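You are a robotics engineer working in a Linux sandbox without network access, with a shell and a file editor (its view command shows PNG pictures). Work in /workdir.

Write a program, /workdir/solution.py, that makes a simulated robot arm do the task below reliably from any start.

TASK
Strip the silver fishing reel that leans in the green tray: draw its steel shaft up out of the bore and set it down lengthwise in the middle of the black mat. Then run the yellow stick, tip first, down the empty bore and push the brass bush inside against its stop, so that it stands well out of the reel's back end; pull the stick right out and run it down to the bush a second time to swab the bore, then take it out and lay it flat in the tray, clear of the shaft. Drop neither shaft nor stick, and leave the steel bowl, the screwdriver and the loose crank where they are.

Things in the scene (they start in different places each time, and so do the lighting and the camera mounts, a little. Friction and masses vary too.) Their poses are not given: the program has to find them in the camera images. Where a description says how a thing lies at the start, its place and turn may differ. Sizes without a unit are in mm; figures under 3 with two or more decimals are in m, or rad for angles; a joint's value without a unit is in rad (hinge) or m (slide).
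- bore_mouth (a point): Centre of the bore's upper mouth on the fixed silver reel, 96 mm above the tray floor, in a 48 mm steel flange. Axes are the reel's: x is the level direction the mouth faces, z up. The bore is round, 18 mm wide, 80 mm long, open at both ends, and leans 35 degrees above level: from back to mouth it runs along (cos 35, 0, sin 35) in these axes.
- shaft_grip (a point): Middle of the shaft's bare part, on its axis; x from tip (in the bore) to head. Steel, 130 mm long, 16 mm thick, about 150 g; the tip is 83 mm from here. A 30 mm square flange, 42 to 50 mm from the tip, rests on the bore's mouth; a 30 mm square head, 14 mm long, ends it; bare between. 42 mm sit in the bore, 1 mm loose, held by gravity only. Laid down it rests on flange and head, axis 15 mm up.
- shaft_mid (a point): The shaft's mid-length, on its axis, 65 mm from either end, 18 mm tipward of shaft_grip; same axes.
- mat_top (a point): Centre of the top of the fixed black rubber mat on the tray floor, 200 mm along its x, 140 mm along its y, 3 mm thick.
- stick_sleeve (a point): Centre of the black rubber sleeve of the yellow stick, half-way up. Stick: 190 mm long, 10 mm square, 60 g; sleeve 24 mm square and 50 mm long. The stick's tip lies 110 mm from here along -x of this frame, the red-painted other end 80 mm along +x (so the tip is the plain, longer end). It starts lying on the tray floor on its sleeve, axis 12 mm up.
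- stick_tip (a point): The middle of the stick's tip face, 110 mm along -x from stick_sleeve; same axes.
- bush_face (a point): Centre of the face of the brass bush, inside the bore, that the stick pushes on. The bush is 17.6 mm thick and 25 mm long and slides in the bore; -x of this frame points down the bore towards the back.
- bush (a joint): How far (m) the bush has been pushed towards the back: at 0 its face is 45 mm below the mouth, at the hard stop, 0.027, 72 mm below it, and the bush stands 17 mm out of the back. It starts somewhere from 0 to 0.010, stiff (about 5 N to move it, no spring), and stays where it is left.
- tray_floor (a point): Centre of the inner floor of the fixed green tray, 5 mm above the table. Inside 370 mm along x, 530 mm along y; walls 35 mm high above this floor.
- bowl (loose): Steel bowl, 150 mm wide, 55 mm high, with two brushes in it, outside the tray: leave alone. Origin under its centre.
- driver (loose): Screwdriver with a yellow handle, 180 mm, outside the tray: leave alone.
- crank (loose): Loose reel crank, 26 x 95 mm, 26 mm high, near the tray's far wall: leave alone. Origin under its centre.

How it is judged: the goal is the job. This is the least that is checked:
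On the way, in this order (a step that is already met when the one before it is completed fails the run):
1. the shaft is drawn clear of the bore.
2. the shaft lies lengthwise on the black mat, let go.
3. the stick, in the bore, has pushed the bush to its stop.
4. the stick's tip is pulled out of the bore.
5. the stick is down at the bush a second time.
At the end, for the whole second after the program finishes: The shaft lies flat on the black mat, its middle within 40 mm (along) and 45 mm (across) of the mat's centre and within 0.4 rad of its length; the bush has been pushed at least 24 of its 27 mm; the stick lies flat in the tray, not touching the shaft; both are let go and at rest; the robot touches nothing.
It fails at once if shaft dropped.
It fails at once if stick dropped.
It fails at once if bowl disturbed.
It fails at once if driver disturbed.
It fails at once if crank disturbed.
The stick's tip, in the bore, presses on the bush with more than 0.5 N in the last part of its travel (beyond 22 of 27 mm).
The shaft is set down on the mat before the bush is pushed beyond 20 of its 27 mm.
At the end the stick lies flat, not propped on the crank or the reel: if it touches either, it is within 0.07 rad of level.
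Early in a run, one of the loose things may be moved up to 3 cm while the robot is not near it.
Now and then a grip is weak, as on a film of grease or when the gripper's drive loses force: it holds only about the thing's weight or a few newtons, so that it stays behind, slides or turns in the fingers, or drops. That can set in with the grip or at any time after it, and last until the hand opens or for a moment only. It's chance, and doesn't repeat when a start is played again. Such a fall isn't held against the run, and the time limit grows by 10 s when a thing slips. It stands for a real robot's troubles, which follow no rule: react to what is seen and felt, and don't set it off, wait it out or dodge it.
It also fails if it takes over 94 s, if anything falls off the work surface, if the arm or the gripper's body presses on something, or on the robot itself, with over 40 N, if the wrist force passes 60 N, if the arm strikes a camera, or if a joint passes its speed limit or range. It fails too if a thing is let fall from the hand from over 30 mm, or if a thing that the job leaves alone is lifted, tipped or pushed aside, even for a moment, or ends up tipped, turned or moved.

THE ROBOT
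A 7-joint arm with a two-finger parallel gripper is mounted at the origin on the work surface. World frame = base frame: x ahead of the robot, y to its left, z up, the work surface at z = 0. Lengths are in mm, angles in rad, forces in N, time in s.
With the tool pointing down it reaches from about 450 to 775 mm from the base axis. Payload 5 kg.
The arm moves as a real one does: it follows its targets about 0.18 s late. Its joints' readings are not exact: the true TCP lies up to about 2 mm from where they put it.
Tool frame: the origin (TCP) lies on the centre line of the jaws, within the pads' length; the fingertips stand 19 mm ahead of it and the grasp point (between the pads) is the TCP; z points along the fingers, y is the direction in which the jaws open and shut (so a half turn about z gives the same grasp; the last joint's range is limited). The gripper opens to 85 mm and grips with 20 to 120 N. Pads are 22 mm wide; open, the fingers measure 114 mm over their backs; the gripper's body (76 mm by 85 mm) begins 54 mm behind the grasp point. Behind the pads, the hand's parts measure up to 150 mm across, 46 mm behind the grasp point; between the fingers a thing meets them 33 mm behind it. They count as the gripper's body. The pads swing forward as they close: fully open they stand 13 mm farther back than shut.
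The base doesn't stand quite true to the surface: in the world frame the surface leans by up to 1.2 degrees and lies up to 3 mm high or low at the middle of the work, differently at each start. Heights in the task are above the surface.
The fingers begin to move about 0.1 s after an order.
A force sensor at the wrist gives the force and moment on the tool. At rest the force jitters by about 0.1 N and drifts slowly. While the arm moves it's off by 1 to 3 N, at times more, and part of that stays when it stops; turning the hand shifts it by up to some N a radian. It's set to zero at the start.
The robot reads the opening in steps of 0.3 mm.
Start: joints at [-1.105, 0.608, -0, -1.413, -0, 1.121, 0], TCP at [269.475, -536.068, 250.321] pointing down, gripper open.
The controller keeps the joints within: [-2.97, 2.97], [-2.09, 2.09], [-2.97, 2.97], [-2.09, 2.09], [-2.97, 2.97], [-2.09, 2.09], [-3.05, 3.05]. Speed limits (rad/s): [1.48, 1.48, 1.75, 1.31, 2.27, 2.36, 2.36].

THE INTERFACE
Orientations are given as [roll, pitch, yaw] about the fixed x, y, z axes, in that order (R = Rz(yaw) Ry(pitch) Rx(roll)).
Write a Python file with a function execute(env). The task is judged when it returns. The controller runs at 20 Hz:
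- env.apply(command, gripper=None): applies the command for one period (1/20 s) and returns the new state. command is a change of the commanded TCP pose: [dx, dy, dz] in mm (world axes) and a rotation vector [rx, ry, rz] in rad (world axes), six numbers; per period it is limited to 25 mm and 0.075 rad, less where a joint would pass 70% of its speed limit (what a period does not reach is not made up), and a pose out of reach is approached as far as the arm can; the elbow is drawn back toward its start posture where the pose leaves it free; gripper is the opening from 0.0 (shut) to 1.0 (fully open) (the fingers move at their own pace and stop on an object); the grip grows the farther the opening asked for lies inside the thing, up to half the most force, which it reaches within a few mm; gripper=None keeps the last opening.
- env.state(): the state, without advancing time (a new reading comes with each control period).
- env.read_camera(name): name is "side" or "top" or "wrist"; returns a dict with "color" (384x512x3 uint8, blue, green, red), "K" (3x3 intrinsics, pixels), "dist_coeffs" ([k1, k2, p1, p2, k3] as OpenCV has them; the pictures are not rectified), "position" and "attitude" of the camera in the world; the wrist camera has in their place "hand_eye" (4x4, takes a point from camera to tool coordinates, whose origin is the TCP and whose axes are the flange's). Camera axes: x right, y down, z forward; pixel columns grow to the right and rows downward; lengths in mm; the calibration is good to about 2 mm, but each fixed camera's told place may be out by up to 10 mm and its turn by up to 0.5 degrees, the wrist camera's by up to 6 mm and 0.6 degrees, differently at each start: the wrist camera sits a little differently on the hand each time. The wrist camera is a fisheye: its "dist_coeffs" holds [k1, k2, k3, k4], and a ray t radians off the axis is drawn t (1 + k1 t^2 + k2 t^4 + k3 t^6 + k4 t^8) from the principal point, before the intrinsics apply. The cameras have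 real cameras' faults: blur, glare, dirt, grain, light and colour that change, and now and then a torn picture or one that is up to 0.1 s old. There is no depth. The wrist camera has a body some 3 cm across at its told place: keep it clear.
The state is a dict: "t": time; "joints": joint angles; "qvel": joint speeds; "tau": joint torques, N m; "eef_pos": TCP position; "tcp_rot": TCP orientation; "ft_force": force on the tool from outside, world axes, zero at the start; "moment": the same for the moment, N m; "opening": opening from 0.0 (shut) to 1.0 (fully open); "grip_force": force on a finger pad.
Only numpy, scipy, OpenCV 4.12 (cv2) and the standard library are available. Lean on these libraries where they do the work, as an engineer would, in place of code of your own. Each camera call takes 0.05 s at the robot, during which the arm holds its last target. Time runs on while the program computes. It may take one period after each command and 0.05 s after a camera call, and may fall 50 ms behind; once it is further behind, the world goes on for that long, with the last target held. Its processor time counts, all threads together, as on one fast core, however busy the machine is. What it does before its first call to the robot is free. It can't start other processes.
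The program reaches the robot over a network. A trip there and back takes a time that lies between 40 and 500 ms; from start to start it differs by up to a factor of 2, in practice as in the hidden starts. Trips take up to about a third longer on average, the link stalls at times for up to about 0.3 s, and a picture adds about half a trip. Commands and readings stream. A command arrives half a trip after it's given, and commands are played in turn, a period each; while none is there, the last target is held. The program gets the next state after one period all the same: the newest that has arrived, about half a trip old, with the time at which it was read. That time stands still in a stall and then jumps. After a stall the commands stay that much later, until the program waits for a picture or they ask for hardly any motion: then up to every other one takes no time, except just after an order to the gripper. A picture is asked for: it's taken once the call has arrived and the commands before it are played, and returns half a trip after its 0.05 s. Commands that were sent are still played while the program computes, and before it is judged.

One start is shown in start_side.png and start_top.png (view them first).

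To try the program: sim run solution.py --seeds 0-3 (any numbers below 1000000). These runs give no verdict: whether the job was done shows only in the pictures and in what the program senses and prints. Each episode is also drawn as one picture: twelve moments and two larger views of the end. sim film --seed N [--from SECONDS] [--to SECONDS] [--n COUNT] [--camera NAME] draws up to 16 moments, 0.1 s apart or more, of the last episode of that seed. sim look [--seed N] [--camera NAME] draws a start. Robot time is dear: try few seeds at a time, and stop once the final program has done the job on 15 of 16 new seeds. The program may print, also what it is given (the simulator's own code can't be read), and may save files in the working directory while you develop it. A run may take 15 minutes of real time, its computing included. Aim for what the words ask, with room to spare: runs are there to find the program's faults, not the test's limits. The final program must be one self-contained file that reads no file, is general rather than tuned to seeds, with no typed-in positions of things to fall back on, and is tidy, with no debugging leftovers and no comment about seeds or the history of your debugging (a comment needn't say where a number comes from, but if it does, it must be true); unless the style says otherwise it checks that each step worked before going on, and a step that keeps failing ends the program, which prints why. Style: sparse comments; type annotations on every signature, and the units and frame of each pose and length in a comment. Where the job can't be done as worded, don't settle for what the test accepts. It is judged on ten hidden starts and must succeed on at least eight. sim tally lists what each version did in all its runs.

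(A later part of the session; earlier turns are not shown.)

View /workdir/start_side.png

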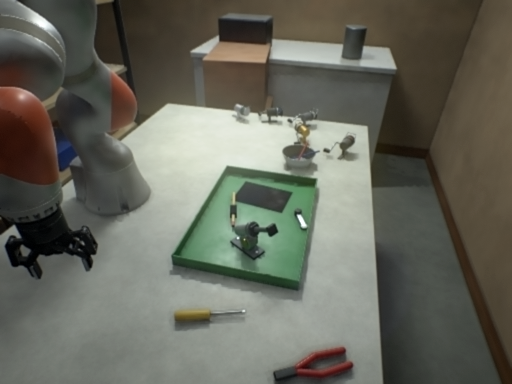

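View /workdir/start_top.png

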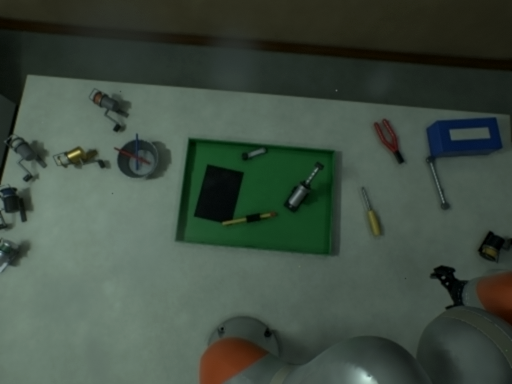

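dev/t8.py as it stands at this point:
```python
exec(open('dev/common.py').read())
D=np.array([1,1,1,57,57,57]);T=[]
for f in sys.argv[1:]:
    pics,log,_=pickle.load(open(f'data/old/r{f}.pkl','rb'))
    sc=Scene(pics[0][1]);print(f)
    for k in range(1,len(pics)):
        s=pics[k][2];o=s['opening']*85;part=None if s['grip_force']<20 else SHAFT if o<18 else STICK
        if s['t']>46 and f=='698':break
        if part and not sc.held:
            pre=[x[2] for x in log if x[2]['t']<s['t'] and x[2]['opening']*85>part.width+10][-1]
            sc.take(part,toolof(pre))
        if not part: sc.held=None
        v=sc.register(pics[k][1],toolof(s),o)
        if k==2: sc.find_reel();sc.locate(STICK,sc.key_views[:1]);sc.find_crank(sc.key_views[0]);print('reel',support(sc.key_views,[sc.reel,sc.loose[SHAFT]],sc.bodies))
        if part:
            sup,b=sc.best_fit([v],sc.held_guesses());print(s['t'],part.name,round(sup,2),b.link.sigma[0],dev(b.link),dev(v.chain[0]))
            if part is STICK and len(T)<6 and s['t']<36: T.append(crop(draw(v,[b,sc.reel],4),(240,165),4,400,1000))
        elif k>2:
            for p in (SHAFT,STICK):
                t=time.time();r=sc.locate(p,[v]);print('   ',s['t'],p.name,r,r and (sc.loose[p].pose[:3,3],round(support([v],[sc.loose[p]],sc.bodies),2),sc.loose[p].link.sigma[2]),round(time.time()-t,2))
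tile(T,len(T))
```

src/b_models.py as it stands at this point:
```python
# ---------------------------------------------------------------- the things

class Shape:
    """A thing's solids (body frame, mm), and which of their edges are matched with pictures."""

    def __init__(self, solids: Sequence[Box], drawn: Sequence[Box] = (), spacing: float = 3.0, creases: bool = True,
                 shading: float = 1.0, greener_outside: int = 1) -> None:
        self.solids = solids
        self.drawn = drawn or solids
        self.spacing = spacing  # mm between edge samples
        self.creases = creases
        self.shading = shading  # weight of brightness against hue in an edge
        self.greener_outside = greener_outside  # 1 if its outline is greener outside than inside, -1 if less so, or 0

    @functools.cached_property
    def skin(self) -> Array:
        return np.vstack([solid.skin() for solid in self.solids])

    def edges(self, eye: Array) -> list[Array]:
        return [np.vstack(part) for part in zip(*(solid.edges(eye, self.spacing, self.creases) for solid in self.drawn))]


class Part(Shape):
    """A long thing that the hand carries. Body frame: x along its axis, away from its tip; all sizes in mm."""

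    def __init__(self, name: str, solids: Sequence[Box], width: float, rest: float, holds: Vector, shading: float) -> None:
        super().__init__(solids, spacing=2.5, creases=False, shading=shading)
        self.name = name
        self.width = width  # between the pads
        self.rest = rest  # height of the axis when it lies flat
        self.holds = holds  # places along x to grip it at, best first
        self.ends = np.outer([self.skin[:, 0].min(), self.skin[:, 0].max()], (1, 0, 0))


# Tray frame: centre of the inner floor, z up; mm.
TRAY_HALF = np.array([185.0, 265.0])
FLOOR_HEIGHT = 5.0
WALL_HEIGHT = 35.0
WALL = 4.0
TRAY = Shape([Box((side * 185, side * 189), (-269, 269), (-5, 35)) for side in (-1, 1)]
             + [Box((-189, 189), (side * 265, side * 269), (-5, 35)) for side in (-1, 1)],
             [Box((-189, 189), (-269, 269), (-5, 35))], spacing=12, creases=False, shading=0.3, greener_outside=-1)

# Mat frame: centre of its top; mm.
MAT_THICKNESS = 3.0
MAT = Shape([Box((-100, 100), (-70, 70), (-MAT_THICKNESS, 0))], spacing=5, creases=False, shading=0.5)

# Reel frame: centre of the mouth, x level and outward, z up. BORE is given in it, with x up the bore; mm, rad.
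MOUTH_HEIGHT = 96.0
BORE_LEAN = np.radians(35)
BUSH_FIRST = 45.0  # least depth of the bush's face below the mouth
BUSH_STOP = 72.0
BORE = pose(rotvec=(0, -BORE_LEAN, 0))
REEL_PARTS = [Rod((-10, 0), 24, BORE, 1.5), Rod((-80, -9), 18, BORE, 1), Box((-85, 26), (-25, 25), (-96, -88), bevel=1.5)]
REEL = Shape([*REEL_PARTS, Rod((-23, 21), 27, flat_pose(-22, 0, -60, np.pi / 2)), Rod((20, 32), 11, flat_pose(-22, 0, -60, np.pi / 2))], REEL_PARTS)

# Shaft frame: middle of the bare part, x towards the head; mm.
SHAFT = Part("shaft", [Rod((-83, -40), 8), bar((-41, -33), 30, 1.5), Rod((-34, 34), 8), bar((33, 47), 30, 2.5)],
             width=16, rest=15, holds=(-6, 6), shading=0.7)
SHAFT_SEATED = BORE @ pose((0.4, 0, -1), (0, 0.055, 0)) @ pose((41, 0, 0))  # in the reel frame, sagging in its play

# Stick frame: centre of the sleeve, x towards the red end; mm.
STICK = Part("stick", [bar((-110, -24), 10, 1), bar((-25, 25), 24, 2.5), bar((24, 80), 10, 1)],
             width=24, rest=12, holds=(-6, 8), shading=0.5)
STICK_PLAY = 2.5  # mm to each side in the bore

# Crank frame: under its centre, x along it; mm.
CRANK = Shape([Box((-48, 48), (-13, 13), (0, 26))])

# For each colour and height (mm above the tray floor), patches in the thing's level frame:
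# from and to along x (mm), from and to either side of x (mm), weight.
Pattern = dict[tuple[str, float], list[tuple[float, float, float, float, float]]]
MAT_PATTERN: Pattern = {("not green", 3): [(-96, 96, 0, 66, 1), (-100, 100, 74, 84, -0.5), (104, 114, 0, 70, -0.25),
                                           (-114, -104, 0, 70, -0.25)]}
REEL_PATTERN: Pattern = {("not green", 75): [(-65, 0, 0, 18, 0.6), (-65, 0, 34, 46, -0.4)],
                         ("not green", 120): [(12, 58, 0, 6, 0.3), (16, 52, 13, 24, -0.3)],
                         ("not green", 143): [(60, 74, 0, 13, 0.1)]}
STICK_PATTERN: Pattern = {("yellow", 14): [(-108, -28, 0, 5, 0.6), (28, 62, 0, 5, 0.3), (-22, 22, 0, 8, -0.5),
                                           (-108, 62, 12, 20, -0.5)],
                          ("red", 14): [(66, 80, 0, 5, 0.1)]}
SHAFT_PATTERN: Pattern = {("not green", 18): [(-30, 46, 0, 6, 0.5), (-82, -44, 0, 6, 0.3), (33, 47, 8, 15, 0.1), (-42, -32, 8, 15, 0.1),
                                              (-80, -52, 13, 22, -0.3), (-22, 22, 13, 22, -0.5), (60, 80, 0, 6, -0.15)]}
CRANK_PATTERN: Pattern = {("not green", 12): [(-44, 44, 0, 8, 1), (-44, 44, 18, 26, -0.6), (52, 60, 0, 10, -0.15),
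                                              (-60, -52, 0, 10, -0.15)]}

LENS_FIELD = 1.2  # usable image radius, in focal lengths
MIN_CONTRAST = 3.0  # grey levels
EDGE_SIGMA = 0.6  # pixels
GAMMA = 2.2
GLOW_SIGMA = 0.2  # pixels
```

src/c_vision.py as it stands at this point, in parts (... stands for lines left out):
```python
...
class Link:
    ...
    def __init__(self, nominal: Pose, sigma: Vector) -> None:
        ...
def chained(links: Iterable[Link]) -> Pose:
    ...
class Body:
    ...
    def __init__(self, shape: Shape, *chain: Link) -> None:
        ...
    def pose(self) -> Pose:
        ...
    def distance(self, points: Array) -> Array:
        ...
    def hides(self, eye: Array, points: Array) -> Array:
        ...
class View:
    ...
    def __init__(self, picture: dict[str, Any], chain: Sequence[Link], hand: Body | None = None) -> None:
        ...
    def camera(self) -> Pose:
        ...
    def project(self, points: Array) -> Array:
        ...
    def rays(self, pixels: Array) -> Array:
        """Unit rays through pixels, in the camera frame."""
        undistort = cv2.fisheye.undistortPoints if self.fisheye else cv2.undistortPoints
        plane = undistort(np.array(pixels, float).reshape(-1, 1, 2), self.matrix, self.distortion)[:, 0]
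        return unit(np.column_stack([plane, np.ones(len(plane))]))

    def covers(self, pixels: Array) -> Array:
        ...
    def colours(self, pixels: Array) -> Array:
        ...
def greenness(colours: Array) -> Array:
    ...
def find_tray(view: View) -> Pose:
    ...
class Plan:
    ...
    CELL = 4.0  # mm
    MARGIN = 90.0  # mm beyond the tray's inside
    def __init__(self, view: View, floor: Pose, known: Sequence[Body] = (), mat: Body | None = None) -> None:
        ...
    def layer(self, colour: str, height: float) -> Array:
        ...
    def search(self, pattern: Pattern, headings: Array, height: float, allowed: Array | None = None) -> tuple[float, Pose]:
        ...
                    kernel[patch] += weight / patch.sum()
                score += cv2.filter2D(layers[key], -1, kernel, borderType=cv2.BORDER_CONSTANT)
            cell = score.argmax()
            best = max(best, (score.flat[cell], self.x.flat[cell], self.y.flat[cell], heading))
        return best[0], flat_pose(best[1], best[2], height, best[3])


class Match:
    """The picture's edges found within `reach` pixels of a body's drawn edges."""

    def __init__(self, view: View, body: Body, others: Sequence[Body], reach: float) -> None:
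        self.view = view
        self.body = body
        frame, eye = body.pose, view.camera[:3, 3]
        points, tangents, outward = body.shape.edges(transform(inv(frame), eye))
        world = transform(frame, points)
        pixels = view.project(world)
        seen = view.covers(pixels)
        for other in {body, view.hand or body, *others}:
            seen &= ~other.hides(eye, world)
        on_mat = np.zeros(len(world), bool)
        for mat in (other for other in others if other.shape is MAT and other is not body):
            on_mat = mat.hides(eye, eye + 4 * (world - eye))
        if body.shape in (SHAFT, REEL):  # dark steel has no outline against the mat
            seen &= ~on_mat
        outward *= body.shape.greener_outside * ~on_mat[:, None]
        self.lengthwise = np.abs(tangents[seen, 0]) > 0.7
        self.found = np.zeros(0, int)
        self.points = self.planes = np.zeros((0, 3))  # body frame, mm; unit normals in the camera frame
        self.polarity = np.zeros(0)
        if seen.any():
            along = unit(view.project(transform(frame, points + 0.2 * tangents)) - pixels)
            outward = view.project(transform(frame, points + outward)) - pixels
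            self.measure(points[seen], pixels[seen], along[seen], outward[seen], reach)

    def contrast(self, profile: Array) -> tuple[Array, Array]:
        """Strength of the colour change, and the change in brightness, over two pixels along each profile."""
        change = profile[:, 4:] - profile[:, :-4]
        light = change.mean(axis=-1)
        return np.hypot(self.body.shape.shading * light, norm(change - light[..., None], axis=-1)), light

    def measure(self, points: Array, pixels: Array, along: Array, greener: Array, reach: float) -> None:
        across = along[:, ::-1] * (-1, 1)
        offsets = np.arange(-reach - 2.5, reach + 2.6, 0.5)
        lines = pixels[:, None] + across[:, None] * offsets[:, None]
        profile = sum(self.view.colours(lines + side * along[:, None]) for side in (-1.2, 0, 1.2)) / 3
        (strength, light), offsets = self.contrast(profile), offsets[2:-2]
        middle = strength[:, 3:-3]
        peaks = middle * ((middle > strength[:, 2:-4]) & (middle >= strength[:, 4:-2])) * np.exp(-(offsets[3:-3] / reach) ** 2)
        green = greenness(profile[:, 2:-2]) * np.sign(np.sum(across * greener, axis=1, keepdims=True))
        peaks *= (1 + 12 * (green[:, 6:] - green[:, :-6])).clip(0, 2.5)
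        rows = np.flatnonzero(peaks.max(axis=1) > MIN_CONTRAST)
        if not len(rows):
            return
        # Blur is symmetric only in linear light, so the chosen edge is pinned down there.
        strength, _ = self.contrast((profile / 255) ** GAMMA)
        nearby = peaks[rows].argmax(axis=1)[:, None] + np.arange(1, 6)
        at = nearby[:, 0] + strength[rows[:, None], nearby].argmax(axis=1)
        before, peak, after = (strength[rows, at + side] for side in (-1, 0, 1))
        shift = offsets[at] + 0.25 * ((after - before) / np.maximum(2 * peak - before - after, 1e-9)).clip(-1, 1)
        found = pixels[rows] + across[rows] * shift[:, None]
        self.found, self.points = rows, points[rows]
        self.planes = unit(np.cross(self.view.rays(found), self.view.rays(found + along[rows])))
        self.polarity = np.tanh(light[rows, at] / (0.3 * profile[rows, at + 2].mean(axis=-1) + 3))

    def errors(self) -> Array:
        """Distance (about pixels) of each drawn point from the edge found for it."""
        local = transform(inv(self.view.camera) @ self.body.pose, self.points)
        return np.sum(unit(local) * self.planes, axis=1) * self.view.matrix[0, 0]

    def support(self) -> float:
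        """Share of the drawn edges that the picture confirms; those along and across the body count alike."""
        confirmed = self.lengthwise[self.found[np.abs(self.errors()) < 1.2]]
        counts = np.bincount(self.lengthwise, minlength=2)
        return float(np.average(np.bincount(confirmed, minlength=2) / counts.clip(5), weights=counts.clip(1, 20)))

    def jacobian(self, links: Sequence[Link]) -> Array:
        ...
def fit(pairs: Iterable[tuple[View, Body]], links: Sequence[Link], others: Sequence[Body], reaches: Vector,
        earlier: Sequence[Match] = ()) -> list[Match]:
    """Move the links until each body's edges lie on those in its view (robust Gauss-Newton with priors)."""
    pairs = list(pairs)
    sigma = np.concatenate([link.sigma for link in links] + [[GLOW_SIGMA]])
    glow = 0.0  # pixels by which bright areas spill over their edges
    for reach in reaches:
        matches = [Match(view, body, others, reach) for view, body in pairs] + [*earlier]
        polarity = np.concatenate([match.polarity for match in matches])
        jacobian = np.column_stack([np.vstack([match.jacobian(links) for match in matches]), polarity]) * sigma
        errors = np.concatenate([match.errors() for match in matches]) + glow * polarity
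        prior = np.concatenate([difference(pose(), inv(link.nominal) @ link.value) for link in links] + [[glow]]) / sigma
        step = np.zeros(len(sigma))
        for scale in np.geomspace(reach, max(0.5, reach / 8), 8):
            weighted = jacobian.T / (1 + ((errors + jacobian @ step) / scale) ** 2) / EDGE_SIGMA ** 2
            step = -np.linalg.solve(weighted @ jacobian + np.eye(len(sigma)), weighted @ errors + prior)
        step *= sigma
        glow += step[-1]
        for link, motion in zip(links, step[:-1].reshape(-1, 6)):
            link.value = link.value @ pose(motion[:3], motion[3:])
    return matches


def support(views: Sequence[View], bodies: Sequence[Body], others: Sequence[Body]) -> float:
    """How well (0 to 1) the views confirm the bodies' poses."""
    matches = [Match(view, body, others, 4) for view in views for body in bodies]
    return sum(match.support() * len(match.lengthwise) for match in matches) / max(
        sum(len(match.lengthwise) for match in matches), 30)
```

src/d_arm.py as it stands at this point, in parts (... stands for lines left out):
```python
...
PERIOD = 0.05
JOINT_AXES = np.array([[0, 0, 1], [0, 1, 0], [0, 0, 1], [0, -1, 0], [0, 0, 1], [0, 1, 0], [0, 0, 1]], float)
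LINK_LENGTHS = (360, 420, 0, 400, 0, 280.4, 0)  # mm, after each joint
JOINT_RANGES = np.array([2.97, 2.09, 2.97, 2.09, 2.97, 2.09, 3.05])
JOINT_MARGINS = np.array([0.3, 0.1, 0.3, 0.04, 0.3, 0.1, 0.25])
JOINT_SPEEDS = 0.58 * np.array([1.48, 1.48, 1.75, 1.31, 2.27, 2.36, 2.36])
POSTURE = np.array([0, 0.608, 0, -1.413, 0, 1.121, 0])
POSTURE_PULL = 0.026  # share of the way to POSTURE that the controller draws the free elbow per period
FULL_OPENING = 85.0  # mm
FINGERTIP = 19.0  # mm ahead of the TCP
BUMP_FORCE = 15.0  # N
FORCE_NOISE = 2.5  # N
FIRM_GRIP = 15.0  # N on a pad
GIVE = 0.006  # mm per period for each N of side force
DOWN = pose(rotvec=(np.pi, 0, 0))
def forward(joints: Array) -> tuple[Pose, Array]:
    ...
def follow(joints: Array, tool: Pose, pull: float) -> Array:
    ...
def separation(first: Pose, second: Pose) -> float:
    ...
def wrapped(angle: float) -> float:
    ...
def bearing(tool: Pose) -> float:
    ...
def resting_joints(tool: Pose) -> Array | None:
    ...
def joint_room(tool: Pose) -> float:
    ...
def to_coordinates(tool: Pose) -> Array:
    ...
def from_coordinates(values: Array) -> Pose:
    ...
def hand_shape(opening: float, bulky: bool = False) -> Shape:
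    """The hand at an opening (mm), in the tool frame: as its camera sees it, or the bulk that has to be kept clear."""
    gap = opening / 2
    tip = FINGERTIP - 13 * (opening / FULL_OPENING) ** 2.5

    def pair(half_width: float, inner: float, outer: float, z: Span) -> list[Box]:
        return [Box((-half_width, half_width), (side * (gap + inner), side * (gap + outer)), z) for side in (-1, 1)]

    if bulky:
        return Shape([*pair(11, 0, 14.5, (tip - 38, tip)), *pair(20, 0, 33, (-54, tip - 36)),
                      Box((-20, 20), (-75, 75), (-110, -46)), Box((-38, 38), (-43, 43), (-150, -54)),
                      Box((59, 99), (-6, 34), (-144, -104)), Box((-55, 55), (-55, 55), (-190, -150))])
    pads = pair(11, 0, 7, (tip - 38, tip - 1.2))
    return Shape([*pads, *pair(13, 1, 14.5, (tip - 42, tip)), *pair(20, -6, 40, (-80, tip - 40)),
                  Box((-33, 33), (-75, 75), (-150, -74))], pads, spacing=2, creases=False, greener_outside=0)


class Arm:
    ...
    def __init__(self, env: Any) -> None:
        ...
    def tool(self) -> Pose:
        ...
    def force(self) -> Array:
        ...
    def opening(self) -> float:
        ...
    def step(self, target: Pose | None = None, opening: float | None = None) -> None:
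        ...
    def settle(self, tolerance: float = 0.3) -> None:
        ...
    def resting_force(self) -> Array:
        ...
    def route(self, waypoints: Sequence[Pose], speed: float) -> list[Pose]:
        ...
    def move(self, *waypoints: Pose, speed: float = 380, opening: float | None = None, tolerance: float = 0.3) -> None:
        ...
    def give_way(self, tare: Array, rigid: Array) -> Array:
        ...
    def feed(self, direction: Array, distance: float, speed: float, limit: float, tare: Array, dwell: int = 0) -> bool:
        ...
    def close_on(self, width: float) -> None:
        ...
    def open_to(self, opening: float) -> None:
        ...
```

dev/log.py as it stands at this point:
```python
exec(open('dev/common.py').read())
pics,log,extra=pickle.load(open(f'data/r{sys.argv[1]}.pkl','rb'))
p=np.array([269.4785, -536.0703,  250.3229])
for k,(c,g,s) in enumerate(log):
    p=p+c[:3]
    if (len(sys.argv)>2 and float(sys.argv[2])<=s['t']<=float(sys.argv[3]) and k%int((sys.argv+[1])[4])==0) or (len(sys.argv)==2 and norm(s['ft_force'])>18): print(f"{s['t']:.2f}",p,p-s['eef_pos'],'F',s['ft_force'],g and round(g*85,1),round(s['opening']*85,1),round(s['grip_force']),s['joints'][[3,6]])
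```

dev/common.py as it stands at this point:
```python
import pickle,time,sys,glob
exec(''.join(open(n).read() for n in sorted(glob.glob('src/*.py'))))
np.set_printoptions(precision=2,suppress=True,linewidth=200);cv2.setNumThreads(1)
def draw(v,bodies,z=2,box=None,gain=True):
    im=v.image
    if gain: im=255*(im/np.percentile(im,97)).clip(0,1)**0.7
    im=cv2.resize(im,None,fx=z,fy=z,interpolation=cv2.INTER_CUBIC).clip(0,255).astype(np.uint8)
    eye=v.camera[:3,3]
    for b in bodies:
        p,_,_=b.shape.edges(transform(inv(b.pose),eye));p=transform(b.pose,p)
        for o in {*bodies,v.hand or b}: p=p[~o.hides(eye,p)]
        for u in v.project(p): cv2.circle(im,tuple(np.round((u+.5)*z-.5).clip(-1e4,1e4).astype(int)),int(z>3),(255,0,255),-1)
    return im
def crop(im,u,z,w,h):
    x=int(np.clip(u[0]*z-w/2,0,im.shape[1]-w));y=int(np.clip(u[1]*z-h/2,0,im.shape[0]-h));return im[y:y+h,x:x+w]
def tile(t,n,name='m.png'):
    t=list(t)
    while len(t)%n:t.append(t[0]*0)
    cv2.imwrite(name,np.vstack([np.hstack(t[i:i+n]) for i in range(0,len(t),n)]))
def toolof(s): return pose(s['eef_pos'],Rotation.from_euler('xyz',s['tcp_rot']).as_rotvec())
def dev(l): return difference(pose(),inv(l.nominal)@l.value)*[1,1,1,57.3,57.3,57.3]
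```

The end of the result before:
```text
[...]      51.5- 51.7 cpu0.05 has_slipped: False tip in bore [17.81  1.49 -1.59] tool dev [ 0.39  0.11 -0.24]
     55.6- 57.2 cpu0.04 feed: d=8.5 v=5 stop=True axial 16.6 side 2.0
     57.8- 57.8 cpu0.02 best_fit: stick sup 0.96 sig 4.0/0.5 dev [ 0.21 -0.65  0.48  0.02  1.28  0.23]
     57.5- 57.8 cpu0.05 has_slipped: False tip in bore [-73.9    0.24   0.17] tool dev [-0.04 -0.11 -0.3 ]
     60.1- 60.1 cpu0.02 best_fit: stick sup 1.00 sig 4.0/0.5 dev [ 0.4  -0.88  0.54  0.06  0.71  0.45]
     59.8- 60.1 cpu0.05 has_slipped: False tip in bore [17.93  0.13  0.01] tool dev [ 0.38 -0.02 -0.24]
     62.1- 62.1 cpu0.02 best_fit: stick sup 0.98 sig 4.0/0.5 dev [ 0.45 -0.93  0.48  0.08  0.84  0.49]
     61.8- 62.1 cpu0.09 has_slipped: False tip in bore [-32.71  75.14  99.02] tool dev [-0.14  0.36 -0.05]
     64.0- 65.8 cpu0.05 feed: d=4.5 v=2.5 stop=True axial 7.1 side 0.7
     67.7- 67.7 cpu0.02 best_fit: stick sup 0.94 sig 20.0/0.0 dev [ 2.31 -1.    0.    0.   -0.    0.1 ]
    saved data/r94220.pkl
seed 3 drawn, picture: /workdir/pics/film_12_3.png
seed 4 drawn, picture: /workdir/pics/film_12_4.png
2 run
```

```bash
cd /workdir; mkdir -p data/b; cp data/r*.pkl data/b/; python3 - <<'E'
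s=open('src/b_models.py').read()
s=s.replace('''        return [np.vstack(part) for part in zip(*(solid.edges(eye, self.spacing, self.creases) for solid in self.drawn))]''','''        """Points, tangents and outward directions of the drawn edges, and the solid that each belongs to."""
        edges = [solid.edges(eye, self.spacing, self.creases) for solid in self.drawn]
        return [*map(np.vstack, zip(*edges)), np.repeat(range(len(edges)), [len(points) for points, _, _ in edges])]''')
s=s.replace('GLOW_SIGMA = 0.2','SWELL_SIGMA = 0.4')
open('src/b_models.py','w').write(s)
s=open('src/c_vision.py').read()
a=s.index('class Match');b=s.index('    def contrast')
s=s[:a]+'''class Match:
    """The picture's edges found within `reach` pixels of a body's drawn edges."""

    def __init__(self, view: View, body: Body, others: Sequence[Body], reach: float) -> None:
        self.view = view
        self.body = body
        frame, eye = body.pose, view.camera[:3, 3]
        points, tangents, outward, solid = body.shape.edges(transform(inv(frame), eye))
        world = transform(frame, points)
        pixels = view.project(world)
        along = unit(view.project(transform(frame, points + 0.2 * tangents)) - pixels)
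        across = along[:, ::-1] * (-1, 1)
        outward = np.sign(np.sum((view.project(transform(frame, points + outward)) - pixels) * across, axis=1))
        seen, on_mat = view.covers(pixels), np.zeros(len(world), bool)
        for other in {body, view.hand or body, *others}:
            seen &= ~other.hides(eye, world)
            if other.shape is MAT and other is not body:
                on_mat = other.hides(eye, eye + 4 * (world - eye))
        if body.shape in (SHAFT, REEL):  # dark steel has no outline against the mat
            seen &= ~on_mat
        shift = np.full(len(world), np.nan)
        if seen.any():
            greener = outward * body.shape.greener_outside * ~on_mat
            shift[seen] = self.measure(pixels[seen], along[seen], across[seen], greener[seen], reach)
        found = np.isfinite(shift)
        lengthwise = np.abs(tangents[:, 0]) > 0.7
        self.expected = np.bincount(lengthwise[seen], minlength=2)  # samples across and along the body
        self.lengthwise = lengthwise[found]
        self.points = points[found]  # body frame, mm
        self.swell = (np.eye(len(body.shape.drawn))[solid] * outward[:, None])[found]
        edge = (pixels + across * shift[:, None])[found]
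        self.planes = unit(np.cross(view.rays(edge), view.rays(edge + along[found])))  # unit normals, camera frame

'''+s[b:]
s=s.replace('''-> tuple[Array, Array]:
        """Strength of the colour change, and the change in brightness, over''','''-> Array:
        """Strength of the colour change over''').replace('axis=-1)), light\n','axis=-1))\n')
a=s.index('    def measure');b=s.index('        offsets = np.arange(-reach')
s=s[:a]+'''    def measure(self, pixels: Array, along: Array, across: Array, greener: Array, reach: float) -> Array:
        """Distance (pixels) across each drawn edge to the picture's edge, or NaN. `greener` is the sign expected."""
'''+s[b:]
s=s.replace('(strength, light), offsets','strength, offsets').replace('np.sign(np.sum(across * greener, axis=1, keepdims=True))','greener[:, None]')
a=s.index('        rows = np.flatnonzero(peaks');b=s.index('    def errors')
s=s[:a]+'''        # Blur is symmetric only in linear light, so the chosen edge is pinned down there.
        strength, rows = self.contrast((profile / 255) ** GAMMA), np.arange(len(pixels))
        nearby = peaks.argmax(axis=1)[:, None] + np.arange(1, 6)
        at = nearby[:, 0] + strength[rows[:, None], nearby].argmax(axis=1)
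        before, peak, after = (strength[rows, at + side] for side in (-1, 0, 1))
        shift = offsets[at] + 0.25 * ((after - before) / np.maximum(2 * peak - before - after, 1e-9)).clip(-1, 1)
        return np.where(peaks.max(axis=1) > MIN_CONTRAST, shift, np.nan)

'''+s[b:]
s=s.replace('''        confirmed = self.lengthwise[self.found[np.abs(self.errors()) < 1.2]]
        counts = np.bincount(self.lengthwise, minlength=2)
        return float(np.average(np.bincount(confirmed, minlength=2) / counts.clip(5), weights=counts.clip(1, 20)))''','''        confirmed = np.bincount(self.lengthwise[np.abs(self.errors()) < 1.5], minlength=2)
        return float(np.average(confirmed / self.expected.clip(5), weights=self.expected.clip(1, 20)))''')
s=s.replace('''    return sum(match.support() * len(match.lengthwise) for match in matches) / max(
        sum(len(match.lengthwise) for match in matches), 30)''','''    counts = [match.expected.sum() for match in matches]
    return float(np.dot([match.support() for match in matches], counts) / max(sum(counts), 30))''')
a=s.index('    pairs = list(pairs)');b=s.index('def support')
s=s[:a]+'''    pairs = list(pairs)
    for reach in reaches:
        matches = [Match(view, body, others, reach) for view, body in pairs] + [*earlier]
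        # Glare and shadow make a solid look fatter or thinner, by an amount that is fitted too.
        shapes = list(dict.fromkeys(match.body.shape for match in matches))
        swell = np.block([[match.swell if shape is match.body.shape else np.zeros((len(match.points), len(shape.drawn)))
                           for shape in shapes] for match in matches])
        sigma = np.concatenate([link.sigma for link in links])
        jacobian = np.hstack([np.vstack([match.jacobian(links) for match in matches]) * sigma, swell * SWELL_SIGMA])
        errors = np.concatenate([match.errors() for match in matches])
        prior = np.concatenate([difference(pose(), inv(link.nominal) @ link.value) for link in links]) / sigma
        prior = np.pad(prior, (0, swell.shape[1]))
        step = np.zeros(len(prior))
        for scale in np.geomspace(reach, max(0.5, reach / 8), 8):
            weighted = jacobian.T / (1 + ((errors + jacobian @ step) / scale) ** 2) / EDGE_SIGMA ** 2
            step = -np.linalg.solve(weighted @ jacobian + np.eye(len(step)), weighted @ errors + prior)
        for link, motion in zip(links, (step[:len(sigma)] * sigma).reshape(-1, 6)):
            link.value = link.value @ pose(motion[:3], motion[3:])
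    return matches


'''+s[b:]
s=s.replace('''        undistort = cv2''','''        if not len(pixels):
            return np.zeros((0, 3))
        undistort = cv2''')
open('src/c_vision.py','w').write(s)
s=open('src/d_arm.py').read()
s=s.replace('*pair(20, -6, 40,','*pair(20, -14, 40,')
open('src/d_arm.py','w').write(s)
E
sed -i 's/p,_,_=b.shape.edges/p,*_=b.shape.edges/' dev/common.py dev/t1.py
cat > dev/t8.py <<'E'
exec(open('dev/common.py').read())
for a in sys.argv[1:]:
    if '=' in a: exec(a);continue
    f=a
    pics,log,_=pickle.load(open(f'data/{f}.pkl','rb'))
    sc=Scene(pics[0][1]);print(f)
    parts=[None if s['grip_force']<20 else SHAFT if s['opening']*85<18 else STICK for _,_,s in pics]+[None]
    for k in range(1,len(pics)):
        s=pics[k][2];o=s['opening']*85;part=parts[k]
        if part and not sc.held:
            pre=[x[2] for x in log if x[2]['t']<s['t'] and x[2]['opening']*85>part.width+10][-1]
            sc.take(part,toolof(pre))
        if not part: sc.held=None
        v=sc.register(pics[k][1],toolof(s),o)
        if k==2: sc.find_reel();sc.locate(STICK,sc.key_views[:1],.05);sc.find_crank(sc.key_views[0]);print(' reel %.2f'%support(sc.key_views,[sc.reel,sc.loose[SHAFT]],sc.bodies))
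        if k in (3,9,len(pics)-1): print('   mount',dev(sc.mount),'floor',dev(sc.floor),'pads',dev(sc.pads)[:3],'reel',sc.reel.pose[:3,3])
        if part:
            if sc.seen_grip is None: fit([(v,sc.held)],[sc.held.link],sc.bodies,(6,3,2));sc.seen_grip=sc.held.link.value;print(' take',dev(sc.held.link))
            sup,b=sc.best_fit([v],sc.held_guesses())
            if part is STICK: print('  %.1f'%s['t'],part.name,round(sup,2),b.link.sigma[0],dev(b.link),dev(v.chain[0])[:3])
        elif parts[k+1]: sc.locate(parts[k+1],[v])
E
for f in 698 98244 80780 94220; do OMP_NUM_THREADS=1 python3 dev/t8.py b/r$f > /tmp/o$f & done; wait; cat /tmp/o698 /tmp/o98244 /tmp/o80780 /tmp/o94220; python3 dev/log.py 698 17.9 18.8;python3 dev/log.py 698 31.2 32.6 2
```

```text
Traceback (most recent call last):
Traceback (most recent call last):
Traceback (most recent call last):
  File "/workdir/dev/t8.py", line 1, in <module>
    exec(open('dev/common.py').read())
    ~~~~^^^^^^^^^^^^^^^^^^^^^^^^^^^^^^
  File "/workdir/dev/t8.py", line 1, in <module>
    exec(open('dev/common.py').read())
    ~~~~^^^^^^^^^^^^^^^^^^^^^^^^^^^^^^
  File "<string>", line 2, in <module>
  File "<string>", line 2, in <module>
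  File "<string>", line 541
  File "<string>", line 541
    def jacobian(self, links: Sequence[Link]) -> Array:
IndentationError: unindent does not match any outer indentation level
IndentationError: unindent does not match any outer indentation level
  File "/workdir/dev/t8.py", line 1, in <module>
    exec(open('dev/common.py').read())
    ~~~~^^^^^^^^^^^^^^^^^^^^^^^^^^^^^^
  File "<string>", line 2, in <module>
  File "<string>", line 541
    def jacobian(self, links: Sequence[Link]) -> Array:
                                                       ^
IndentationError: unindent does not match any outer indentation level
Traceback (most recent call last):
  File "/workdir/dev/t8.py", line 1, in <module>
    exec(open('dev/common.py').read())
    ~~~~^^^^^^^^^^^^^^^^^^^^^^^^^^^^^^
  File "<string>", line 2, in <module>
  File "<string>", line 541
    def jacobian(self, links: Sequence[Link]) -> Array:
                                                       ^
IndentationError: unindent does not match any outer indentation level
Traceback (most recent call last):
  File "/workdir/dev/log.py", line 1, in <module>
    exec(open('dev/common.py').read())
    ~~~~^^^^^^^^^^^^^^^^^^^^^^^^^^^^^^
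  File "<string>", line 2, in <module>
  File "<string>", line 541
    def jacobian(self, links: Sequence[Link]) -> Array:
                                                       ^
IndentationError: unindent does not match any outer indentation level
Traceback (most recent call last):
  File "/workdir/dev/log.py", line 1, in <module>
    exec(open('dev/common.py').read())
    ~~~~^^^^^^^^^^^^^^^^^^^^^^^^^^^^^^
  File "<string>", line 2, in <module>
  File "<string>", line 541
    def jacobian(self, links: Sequence[Link]) -> Array:
                                                       ^
IndentationError: unindent does not match any outer indentation level
```

```bash
cd /workdir; grep -n "def \|^class " src/c_vision.py | tail -20
```

```text
78:    def covers(self, pixels: Array) -> Array:
82:    def colours(self, pixels: Array) -> Array:
86:def greenness(colours: Array) -> Array:
91:def find_tray(view: View) -> Pose:
108:class Plan:
114:    def __init__(self, view: View, floor: Pose, known: Sequence[Body] = (), mat: Body | None = None) -> None:
123:    def layer(self, colour: str, height: float) -> Array:
152:    def search(self, pattern: Pattern, headings: Array, height: float, allowed: Array | None = None) -> tuple[float, Pose]:
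173:class Match:
176:    def __init__(self, view: View, body: Body, others: Sequence[Body], reach: float) -> None:
206:    def contrast(self, profile: Array) -> Array:
212:    def measure(self, pixels: Array, along: Array, across: Array, greener: Array, reach: float) -> Array:
230:    def errors(self) -> Array:
235:    def support(self) -> float:
240:    def jacobian(self, links: Sequence[Link]) -> Array:
255:def fit(pairs: Iterable[tuple[View, Body]], links: Sequence[Link], others: Sequence[Body], reaches: Vector,
279:def support(self) -> float:
284:    def jacobian(self, links: Sequence[Link]) -> Array:
299:def fit(pairs: Iterable[tuple[View, Body]], links: Sequence[Link], others: Sequence[Body], reaches: Vector,
322:def support(views: Sequence[View], bodies: Sequence[Body], others: Sequence[Body]) -> float:
```

```bash
cd /workdir; sed -i '279,321d' src/c_vision.py
cat > dev/r8.sh <<'E'
for f in 698 98244 80780 94220; do OMP_NUM_THREADS=1 python3 dev/t8.py "$@" b/r$f > /tmp/o$f 2>&1 & done; wait; cat /tmp/o698 /tmp/o98244 /tmp/o80780 /tmp/o94220
E
sh dev/r8.sh; python3 dev/log.py 698 17.9 18.8;python3 dev/log.py 698 31.2 32.6 2
```

```text
b/r698
 reel 0.64
   mount [-4.83 -4.01  0.24 -0.09  0.6  -0.45] floor [-9.2   2.5   2.24  0.49 -0.02  0.25] pads [ 0.95  0.13 -0.13] reel [494.74 175.55 104.74]
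   mount [-5.42 -4.64  0.05 -0.14  0.68 -0.41] floor [-8.25  1.99  1.78  0.5   0.11  0.29] pads [ 1.2  -0.04 -0.02] reel [494.95 175.82 104.4 ]
 take [-0.8  -0.63  0.02  0.    0.01  0.61]
  26.8 stick 0.98 4.0 [0.16 0.14 0.1  0.01 0.68 0.1 ] [-0.1  -0.05 -0.72]
  30.1 stick 0.99 4.0 [ 0.75  0.37  0.02  0.    0.15 -0.05] [-0.59  0.24 -0.4 ]
  43.8 stick 0.88 4.0 [ 1.15  0.44 -0.07  0.01 -0.04 -0.05] [-0.05  0.43 -0.41]
  46.1 stick 1.0 4.0 [ 0.92  0.54  0.    0.    0.07 -0.01] [-0.31  0.21 -0.23]
  51.6 stick 0.9 4.0 [ 1.13  0.4  -0.06  0.01 -0.2  -0.03] [-0.1   0.49  0.02]
  53.8 stick 0.94 4.0 [ 0.98  0.54 -0.02  0.01  0.22 -0.04] [-0.27  0.18 -0.23]
  56.0 stick 0.98 4.0 [ 0.83  0.57 -0.09 -0.01 -0.93  0.1 ] [ 0.56 -0.4   0.1 ]
   mount [-5.33 -3.42  0.3   0.02  0.73 -0.48] floor [-8.51  1.43  1.66  0.55 -0.06  0.35] pads [ 0.76  0.07 -0.15] reel [494.5  175.34 104.31]
b/r98244
 reel 0.70
   mount [ 1.51 -2.63  0.05  0.08  0.35 -0.56] floor [  5.36 -11.64  -1.15  -0.2    0.92   0.1 ] pads [ 0.23  0.13 -0.12] reel [561.61 119.56  99.08]
 take [0.02 0.12 0.   0.02 0.   0.21]
   mount [ 1.19 -2.87  0.82  0.06  0.44 -0.57] floor [  5.58 -12.27  -1.74  -0.16   0.88   0.17] pads [0.24 0.1  0.28] reel [561.63 119.3   98.59]
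 take [ 0.  0.  0.  0. -0.  0.]
  52.5 stick 0.0 4.0 [ 0.  0. -0.  0. -0.  0.] [ 0.15 -0.18 -0.39]
  54.8 stick 0.0 4.0 [ 0.  0. -0.  0. -0.  0.] [ 0.12 -0.24  0.11]
  55.0 stick 0.0 4.0 [ 0.  0. -0.  0. -0.  0.] [ 0.2  -0.27  0.05]
  60.8 stick 0.0 4.0 [ 0.  0. -0.  0. -0.  0.] [ 0.27 -0.41 -0.23]
  63.0 stick 0.0 4.0 [ 0.  0. -0.  0. -0.  0.] [ 0.57 -0.33 -0.01]
  64.9 stick 0.0 4.0 [ 0.  0. -0.  0. -0.  0.] [ 0.19 -0.09  0.04]
   mount [ 1.38 -2.35  0.46  0.15  0.4  -0.58] floor [  5.56 -12.31  -1.61  -0.07   0.85   0.13] pads [0.18 0.14 0.06] reel [561.74 119.43  98.91]
b/r80780
 reel 0.73
   mount [-2.29  0.05  2.04  0.21  0.35 -0.49] floor [ 2.19 10.02 -3.03  0.4  -0.98 -0.35] pads [-0.46  0.08 -0.36] reel [524.2   32.94  97.95]
 take [ 0.14 -0.26 -0.    0.05  0.    0.03]
   mount [-2.48 -0.38  2.29  0.13  0.39 -0.58] floor [ 2.37  9.73 -3.37  0.4  -0.92 -0.24] pads [-0.33  0.07 -0.18] reel [524.16  32.86  97.63]
 take [ 0.53  0.12  0.02 -0.   -0.    0.27]
  32.9 stick 0.89 4.0 [ 0.42 -0.18  0.35 -0.02 -0.63  0.07] [-0.04 -0.99 -0.18]
  35.3 stick 0.94 4.0 [ 0.58 -0.54  0.34  0.05 -0.88  0.3 ] [-0.08  0.17  0.03]
  52.3 stick 0.96 4.0 [ 0.23 -0.46  0.12  0.01 -0.43  0.1 ] [0.07 0.11 0.01]
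  54.5 stick 0.93 4.0 [ 0.59 -0.55  0.34  0.05 -0.93  0.31] [-0.08  0.15  0.09]
  60.4 stick 0.97 4.0 [ 0.23 -0.46  0.12  0.   -0.4   0.09] [0.06 0.13 0.02]
  62.6 stick 0.92 4.0 [ 0.6  -0.55  0.33  0.05 -0.97  0.32] [-0.07  0.12  0.07]
  64.5 stick 0.85 4.0 [ 0.64 -0.49  0.53  0.08 -0.76  0.31] [-0.08  0.38  0.  ]
   mount [-2.93 -0.21  2.71  0.14  0.5  -0.56] floor [ 2.35  9.06 -3.45  0.36 -0.89 -0.24] pads [-0.5  -0.01  0.02] reel [523.82  32.67  97.53]
b/r94220
 reel 0.72
   mount [-1.93  2.33 -4.03  0.17  0.23 -0.38] floor [ 6.24  0.41  1.44 -0.02  0.58  0.34] pads [-0.13  0.03  0.3 ] reel [597.78  79.03 101.83]
 take [ 0.46 -0.32 -0.01 -0.    0.01  0.16]
   mount [-2.13  2.3  -3.48  0.14  0.32 -0.34] floor [ 6.25 -0.26  1.04 -0.11  0.57  0.29] pads [-0.2   0.03  0.54] reel [597.72  78.69 101.31]
 take [ 0.11  0.66  0.02  0.   -0.    0.46]
  28.6 stick 0.86 4.0 [ 0.23 -0.14  0.27  0.01 -0.23  0.12] [ 0.2  -0.51  0.71]
  31.7 stick 0.99 4.0 [ 0.99 -0.69  0.3  -0.06 -0.63  0.11] [ 0.1   0.1  -0.01]
  49.4 stick 0.99 4.0 [ 0.7  -0.57  0.58 -0.04  0.58  0.07] [-0.28 -0.09 -0.16]
  51.7 stick 0.99 4.0 [ 1.26 -0.72  0.2  -0.04 -1.27  0.1 ] [0.05 0.05 0.05]
  57.8 stick 0.99 4.0 [ 0.69 -0.55  0.53 -0.04  0.5   0.03] [-0.29 -0.1  -0.13]
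  60.1 stick 1.0 4.0 [ 0.84 -0.66  0.37 -0.07 -0.23  0.13] [0.09 0.06 0.01]
  62.0 stick 0.98 4.0 [ 0.83 -0.64  0.42 -0.07  0.23  0.12] [0.05 0.11 0.05]
   mount [-2.38  2.18 -3.75  0.12  0.34 -0.37] floor [ 6.29 -0.06  1.5  -0.1   0.62  0.32] pads [-0.15 -0.05  0.46] reel [597.77  78.95 101.74]
17.93 [528.92  18.07  42.13] [ 0.02 -0.01 -5.41] F [-1.48  0.03 -0.87] None 13.4 62 [-1.41 -0.17]
17.98 [528.92  18.07  40.33] [-0.01 -0.01 -7.  ] F [-1.71  0.04 -0.56] None 13.4 62 [-1.41 -0.17]
18.02 [528.92  18.07  38.53] [-0.02 -0.01 -8.14] F [-1.26 -0.34 -0.74] None 13.4 62 [-1.4  -0.17]
18.07 [528.92  18.07  38.03] [-0.03 -0.01 -7.59] F [-1.1   0.26 -0.62] None 13.4 62 [-1.4  -0.17]
18.13 [528.92  18.07  37.53] [-0.02 -0.01 -6.51] F [-1.59 -0.31 -1.15] None 13.4 62 [-1.4  -0.17]
18.18 [528.92  18.07  37.03] [-0.01 -0.01 -5.49] F [-1.63 -0.92 -1.94] None 13.4 62 [-1.4  -0.17]
18.23 [528.92  18.07  36.53] [ 0.02 -0.01 -4.54] F [-1.88 -1.31 -1.7 ] None 13.4 62 [-1.4  -0.17]
18.28 [528.92  18.07  36.03] [ 0.03 -0.01 -3.84] F [-0.73 -0.65 -1.67] None 13.4 62 [-1.4  -0.17]
18.33 [528.92  18.07  35.53] [ 0.04 -0.01 -3.4 ] F [-0.94 -1.04 -1.12] None 13.4 62 [-1.4  -0.17]
18.38 [528.92  18.07  35.53] [ 0.03 -0.01 -2.74] F [-1.18 -0.5  -0.79] None 13.4 62 [-1.4  -0.17]
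18.43 [528.92  18.07  35.4 ] [ 0.   -0.02 -2.2 ] F [-0.29  1.11  5.54] None 13.4 63 [-1.4  -0.17]
18.48 [528.92  18.07  37.8 ] [-0.01 -0.09  0.5 ] F [-1.9   1.18 23.6 ] None 13.4 64 [-1.4  -0.17]
18.53 [528.92  18.07  37.8 ] [-0.04 -0.09  0.65] F [-3.42  1.46 35.73] 28.0 13.4 66 [-1.4  -0.17]
18.58 [528.92  18.07  37.8 ] [-0.05 -0.09  0.71] F [-4.09  1.47 41.07] None 13.4 66 [-1.4  -0.17]
18.63 [528.92  18.07  37.8 ] [-0.03 -0.08  0.58] F [-4.45  1.26 29.91] None 13.4 65 [-1.4  -0.17]
18.68 [528.92  18.07  37.8 ] [-0.02 -0.08  0.42] F [-3.88  1.06 17.72] None 13.4 64 [-1.4  -0.17]
18.73 [528.92  18.07  37.8 ] [-0.02 -0.03  0.49] F [-1.57 -0.43  0.3 ] None 19.3 0 [-1.4  -0.17]
18.77 [528.92  18.07  37.8 ] [-0.02 -0.01  0.45] F [-1.47 -0.58  0.36] None 25.4 0 [-1.4  -0.17]
31.22 [574.86 190.87 180.23] [-0.66 -0.1  -0.45] F [ 0.74 -1.53 -0.12] None 22.5 59 [-1.71 -2.46]
31.33 [574.22 190.77 179.77] [-1.27 -0.19 -0.89] F [ 0.85 -1.41 -0.15] None 22.5 59 [-1.71 -2.47]
31.43 [573.57 190.67 179.31] [-1.77 -0.27 -1.24] F [ 0.74 -1.72 -0.26] None 22.5 59 [-1.71 -2.47]
31.53 [572.92 190.57 178.85] [-1.94 -0.3  -1.36] F [ 0.79 -1.3   0.07] None 22.5 59 [-1.71 -2.47]
31.63 [572.27 190.47 178.39] [-2.02 -0.31 -1.41] F [ 0.51 -1.26  0.  ] None 22.5 59 [-1.71 -2.48]
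31.73 [571.63 190.37 177.93] [-2.04 -0.32 -1.43] F [ 0.81 -1.12  0.2 ] None 22.5 59 [-1.72 -2.48]
31.82 [570.98 190.27 177.47] [-2.16 -0.34 -1.52] F [ 0.91 -1.3   0.13] None 22.5 59 [-1.72 -2.48]
31.82 [570.65 190.22 177.24] [-2.49 -0.39 -1.75] F [ 0.91 -1.3   0.13] None 22.5 59 [-1.72 -2.48]
32.03 [570.65 190.22 177.24] [-1.18 -0.2  -0.83] F [ 1.75 -1.08  0.83] None 22.5 59 [-1.72 -2.49]
32.12 [570.01 190.12 176.79] [-1.6  -0.28 -1.13] F [ 2.22 -1.    1.41] None 22.5 59 [-1.72 -2.49]
32.23 [569.36 190.02 176.33] [-1.94 -0.35 -1.37] F [ 3.12 -0.92  2.07] None 22.5 59 [-1.73 -2.49]
32.33 [569.03 189.97 176.1 ] [-1.75 -0.23 -1.25] F [ 0.06 -1.78  0.5 ] None 22.5 59 [-1.73 -2.49]
32.43 [569.03 189.97 176.1 ] [-1.52 -0.18 -1.08] F [ 0.43 -2.    0.7 ] None 22.5 59 [-1.73 -2.49]
32.53 [569.03 189.97 176.1 ] [-1.07 -0.1  -0.77] F [ 0.41 -2.09  0.54] None 22.5 59 [-1.73 -2.49]
```

```bash
cd /workdir; python3 dev/log.py 98244 28 53 10 | cut -c1-150
```

```text
28.35 [594.34 -62.39  27.49] [-0.13  0.04  0.05] F [-0.17 -0.43  3.29] None 22.2 60 [-1.56  1.6 ]
29.25 [595.   -59.79 137.92] [ 0.72  2.56 86.34] F [-1.23  0.94 -3.34] None 23.6 10 [-1.57  1.59]
29.75 [619.41  36.71 195.52] [16.19 66.74 21.8 ] F [-0.22 -0.38  1.68] None 23.6 10 [-1.54  1.67]
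30.24 [649.05 153.83 215.74] [17.59 70.72 10.9 ] F [-0.75  0.45  0.47] None 23.6 10 [-1.46  2.19]
30.75 [644.27 170.16 181.04] [ -3.98   1.46 -13.5 ] F [-2.02  0.76 -1.42] None 23.6 10 [-1.44  2.59]
31.54 [642.14 168.93 179.32] [-2.11 -1.21 -1.69] F [-0.89  0.1  -0.62] None 23.6 10 [-1.47  2.63]
32.04 [634.53 164.58 173.22] [-1.29 -0.71 -1.01] F [-0.69 -0.03 -0.64] None 23.6 10 [-1.51  2.63]
32.54 [633.41 163.89 172.32] [-1.08 -0.69 -0.86] F [-0.91  0.34 -0.33] None 23.6 10 [-1.51  2.65]
33.05 [630.6  162.15 170.06] [-1.6  -0.99 -1.27] F [-1.05  0.2  -0.14] None 23.6 10 [-1.52  2.66]
33.53 [628.91 161.1  168.71] [-0.56 -0.37 -0.44] F [-1.66  0.51 -0.81] None 23.6 10 [-1.53  2.67]
34.04 [628.51 160.85 169.41] [-0.28 -0.2   0.58] F [-0.97 -0.03 -0.94] None 23.6 10 [-1.54  2.68]
34.54 [627.94 160.48 170.4 ] [-0.31 -0.22  0.62] F [-0.87  0.24 -0.4 ] None 23.6 10 [-1.54  2.69]
35.04 [627.38 160.12 171.39] [-0.31 -0.21  0.63] F [-0.75  0.07 -0.72] None 23.6 10 [-1.54  2.7 ]
35.55 [626.81 159.76 172.38] [-0.3  -0.22  0.62] F [-1.14  0.2  -0.65] None 23.6 10 [-1.54  2.71]
36.04 [626.24 159.39 173.38] [-0.32 -0.22  0.64] F [-1.18  0.41 -0.47] None 23.6 10 [-1.54  2.71]
36.54 [625.67 159.03 174.37] [-0.32 -0.22  0.64] F [-1.18  0.45 -0.64] None 23.6 10 [-1.54  2.72]
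37.04 [625.1  158.66 175.36] [-0.32 -0.23  0.64] F [-0.88 -0.18 -0.64] None 23.6 10 [-1.55  2.72]
37.53 [624.53 158.3  176.35] [-0.32 -0.23  0.66] F [-0.62  0.2  -0.78] None 23.6 10 [-1.55  2.72]
38.05 [628.91 161.1  168.71] [ 1.42  0.89 -2.38] F [-0.78  0.68 -0.99] None 23.6 10 [-1.54  2.73]
38.54 [628.91 161.1  168.71] [0.05 0.   0.02] F [-0.29 -0.11 -0.58] None 23.6 10 [-1.53  2.73]
39.04 [629.37 161.4  167.92] [ 0.36  0.21 -0.54] F [-0.29  0.17 -0.4 ] None 23.6 10 [-1.53  2.73]
39.54 [629.94 161.76 166.93] [ 0.39  0.22 -0.57] F [-0.88  0.23 -0.32] None 23.6 10 [-1.53  2.74]
40.05 [630.5  162.12 165.94] [ 0.37  0.22 -0.57] F [-1.07  0.11 -0.53] None 23.6 10 [-1.53  2.74]
40.54 [631.07 162.49 164.94] [ 0.38  0.23 -0.57] F [-1.2   0.58 -0.66] None 23.6 10 [-1.53  2.74]
41.04 [631.64 162.85 163.95] [ 0.39  0.22 -0.57] F [-0.76  0.47 -0.24] None 23.6 10 [-1.53  2.74]
41.54 [632.21 163.22 162.96] [ 0.38  0.22 -0.58] F [-1.29  0.42  0.1 ] None 23.6 10 [-1.53  2.74]
42.04 [628.91 161.1  168.71] [-2.54 -1.72  4.77] F [-1.05  0.57 -0.71] None 23.6 10 [-1.53  2.74]
42.55 [628.91 161.1  168.71] [-0.   -0.01  0.06] F [-0.73  0.46 -0.79] None 23.6 10 [-1.53  2.74]
43.03 [628.43 160.79 169.56] [-0.04 -0.04  0.15] F [-1.07  0.36 -0.69] None 23.6 10 [-1.54  2.74]
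43.54 [627.92 161.61 169.56] [-0.34  0.59  0.04] F [-1.09  0.44 -0.94] None 23.6 10 [-1.54  2.74]
44.04 [627.28 162.63 169.57] [-0.36  0.63  0.04] F [-0.99  0.24 -0.63] None 23.6 10 [-1.54  2.75]
44.54 [626.65 163.64 169.58] [-0.36  0.63  0.04] F [-0.81  0.04 -0.83] None 23.6 10 [-1.54  2.75]
45.03 [628.43 160.79 169.56] [ 1.63 -2.56 -0.  ] F [-0.77  0.15 -1.13] None 23.6 10 [-1.54  2.75]
45.53 [628.43 160.79 169.56] [ 0.05 -0.01  0.04] F [-0.66  0.13 -0.58] None 23.6 10 [-1.54  2.74]
46.03 [628.94 159.98 169.55] [ 0.42 -0.6   0.03] F [-0.92  0.33 -0.61] None 23.6 10 [-1.54  2.74]
46.54 [629.57 158.96 169.54] [ 0.42 -0.62  0.03] F [-1.08  0.15 -0.6 ] None 23.6 10 [-1.53  2.74]
47.04 [630.21 157.95 169.53] [ 0.43 -0.62  0.03] F [-1.15  0.33 -0.58] None 23.6 10 [-1.53  2.74]
47.55 [628.43 160.79 169.56] [-1.96  3.17  0.06] F [-1.37  1.07 -0.32] None 23.6 10 [-1.53  2.74]
48.04 [628.43 160.79 169.56] [-0.06  0.14  0.03] F [-0.37  0.59 -0.31] None 23.6 10 [-1.54  2.74]
48.54 [620.68 155.77 163.27] [-7.38 -4.69 -5.94] F [-0.16  0.55  0.31] None 23.6 10 [-1.54  2.74]
49.05 [604.97 146.04 150.69] [-9.33 -5.78 -7.44] F [-0.43  0.09 -0.13] None 23.6 10 [-1.6   2.73]
49.53 [596.84 141.01 144.18] [-4.22 -2.62 -3.36] F [-0.3   0.04 -0.59] None 23.6 10 [-1.65  2.71]
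50.04 [590.6  137.15 139.18] [-4.23 -2.57 -3.36] F [2.19 2.7  3.35] None 22.0 59 [-1.67  2.7 ]
50.55 [584.37 133.29 134.19] [-4.14 -2.49 -3.28] F [2.83 2.05 4.08] None 22.0 59 [-1.7  2.7]
51.04 [581.27 131.37 131.71] [-1.72 -1.03 -1.37] F [1.72 2.82 4.88] None 22.0 59 [-1.72  2.69]
51.54 [579.5  130.28 130.31] [-1.5  -0.91 -1.2 ] F [1.42 2.7  5.33] None 22.0 59 [-1.73  2.69]
52.04 [580.04 130.65 130.83] [0.11 0.17 0.2 ] F [ 7.03  7.93 12.34] None 22.0 59 [-1.73  2.68]
52.85 [590.35 137.04 139.1 ] [9.46 5.84 7.54] F [-2.46  0.38  0.2 ] None 22.0 59 [-1.72  2.69]
```

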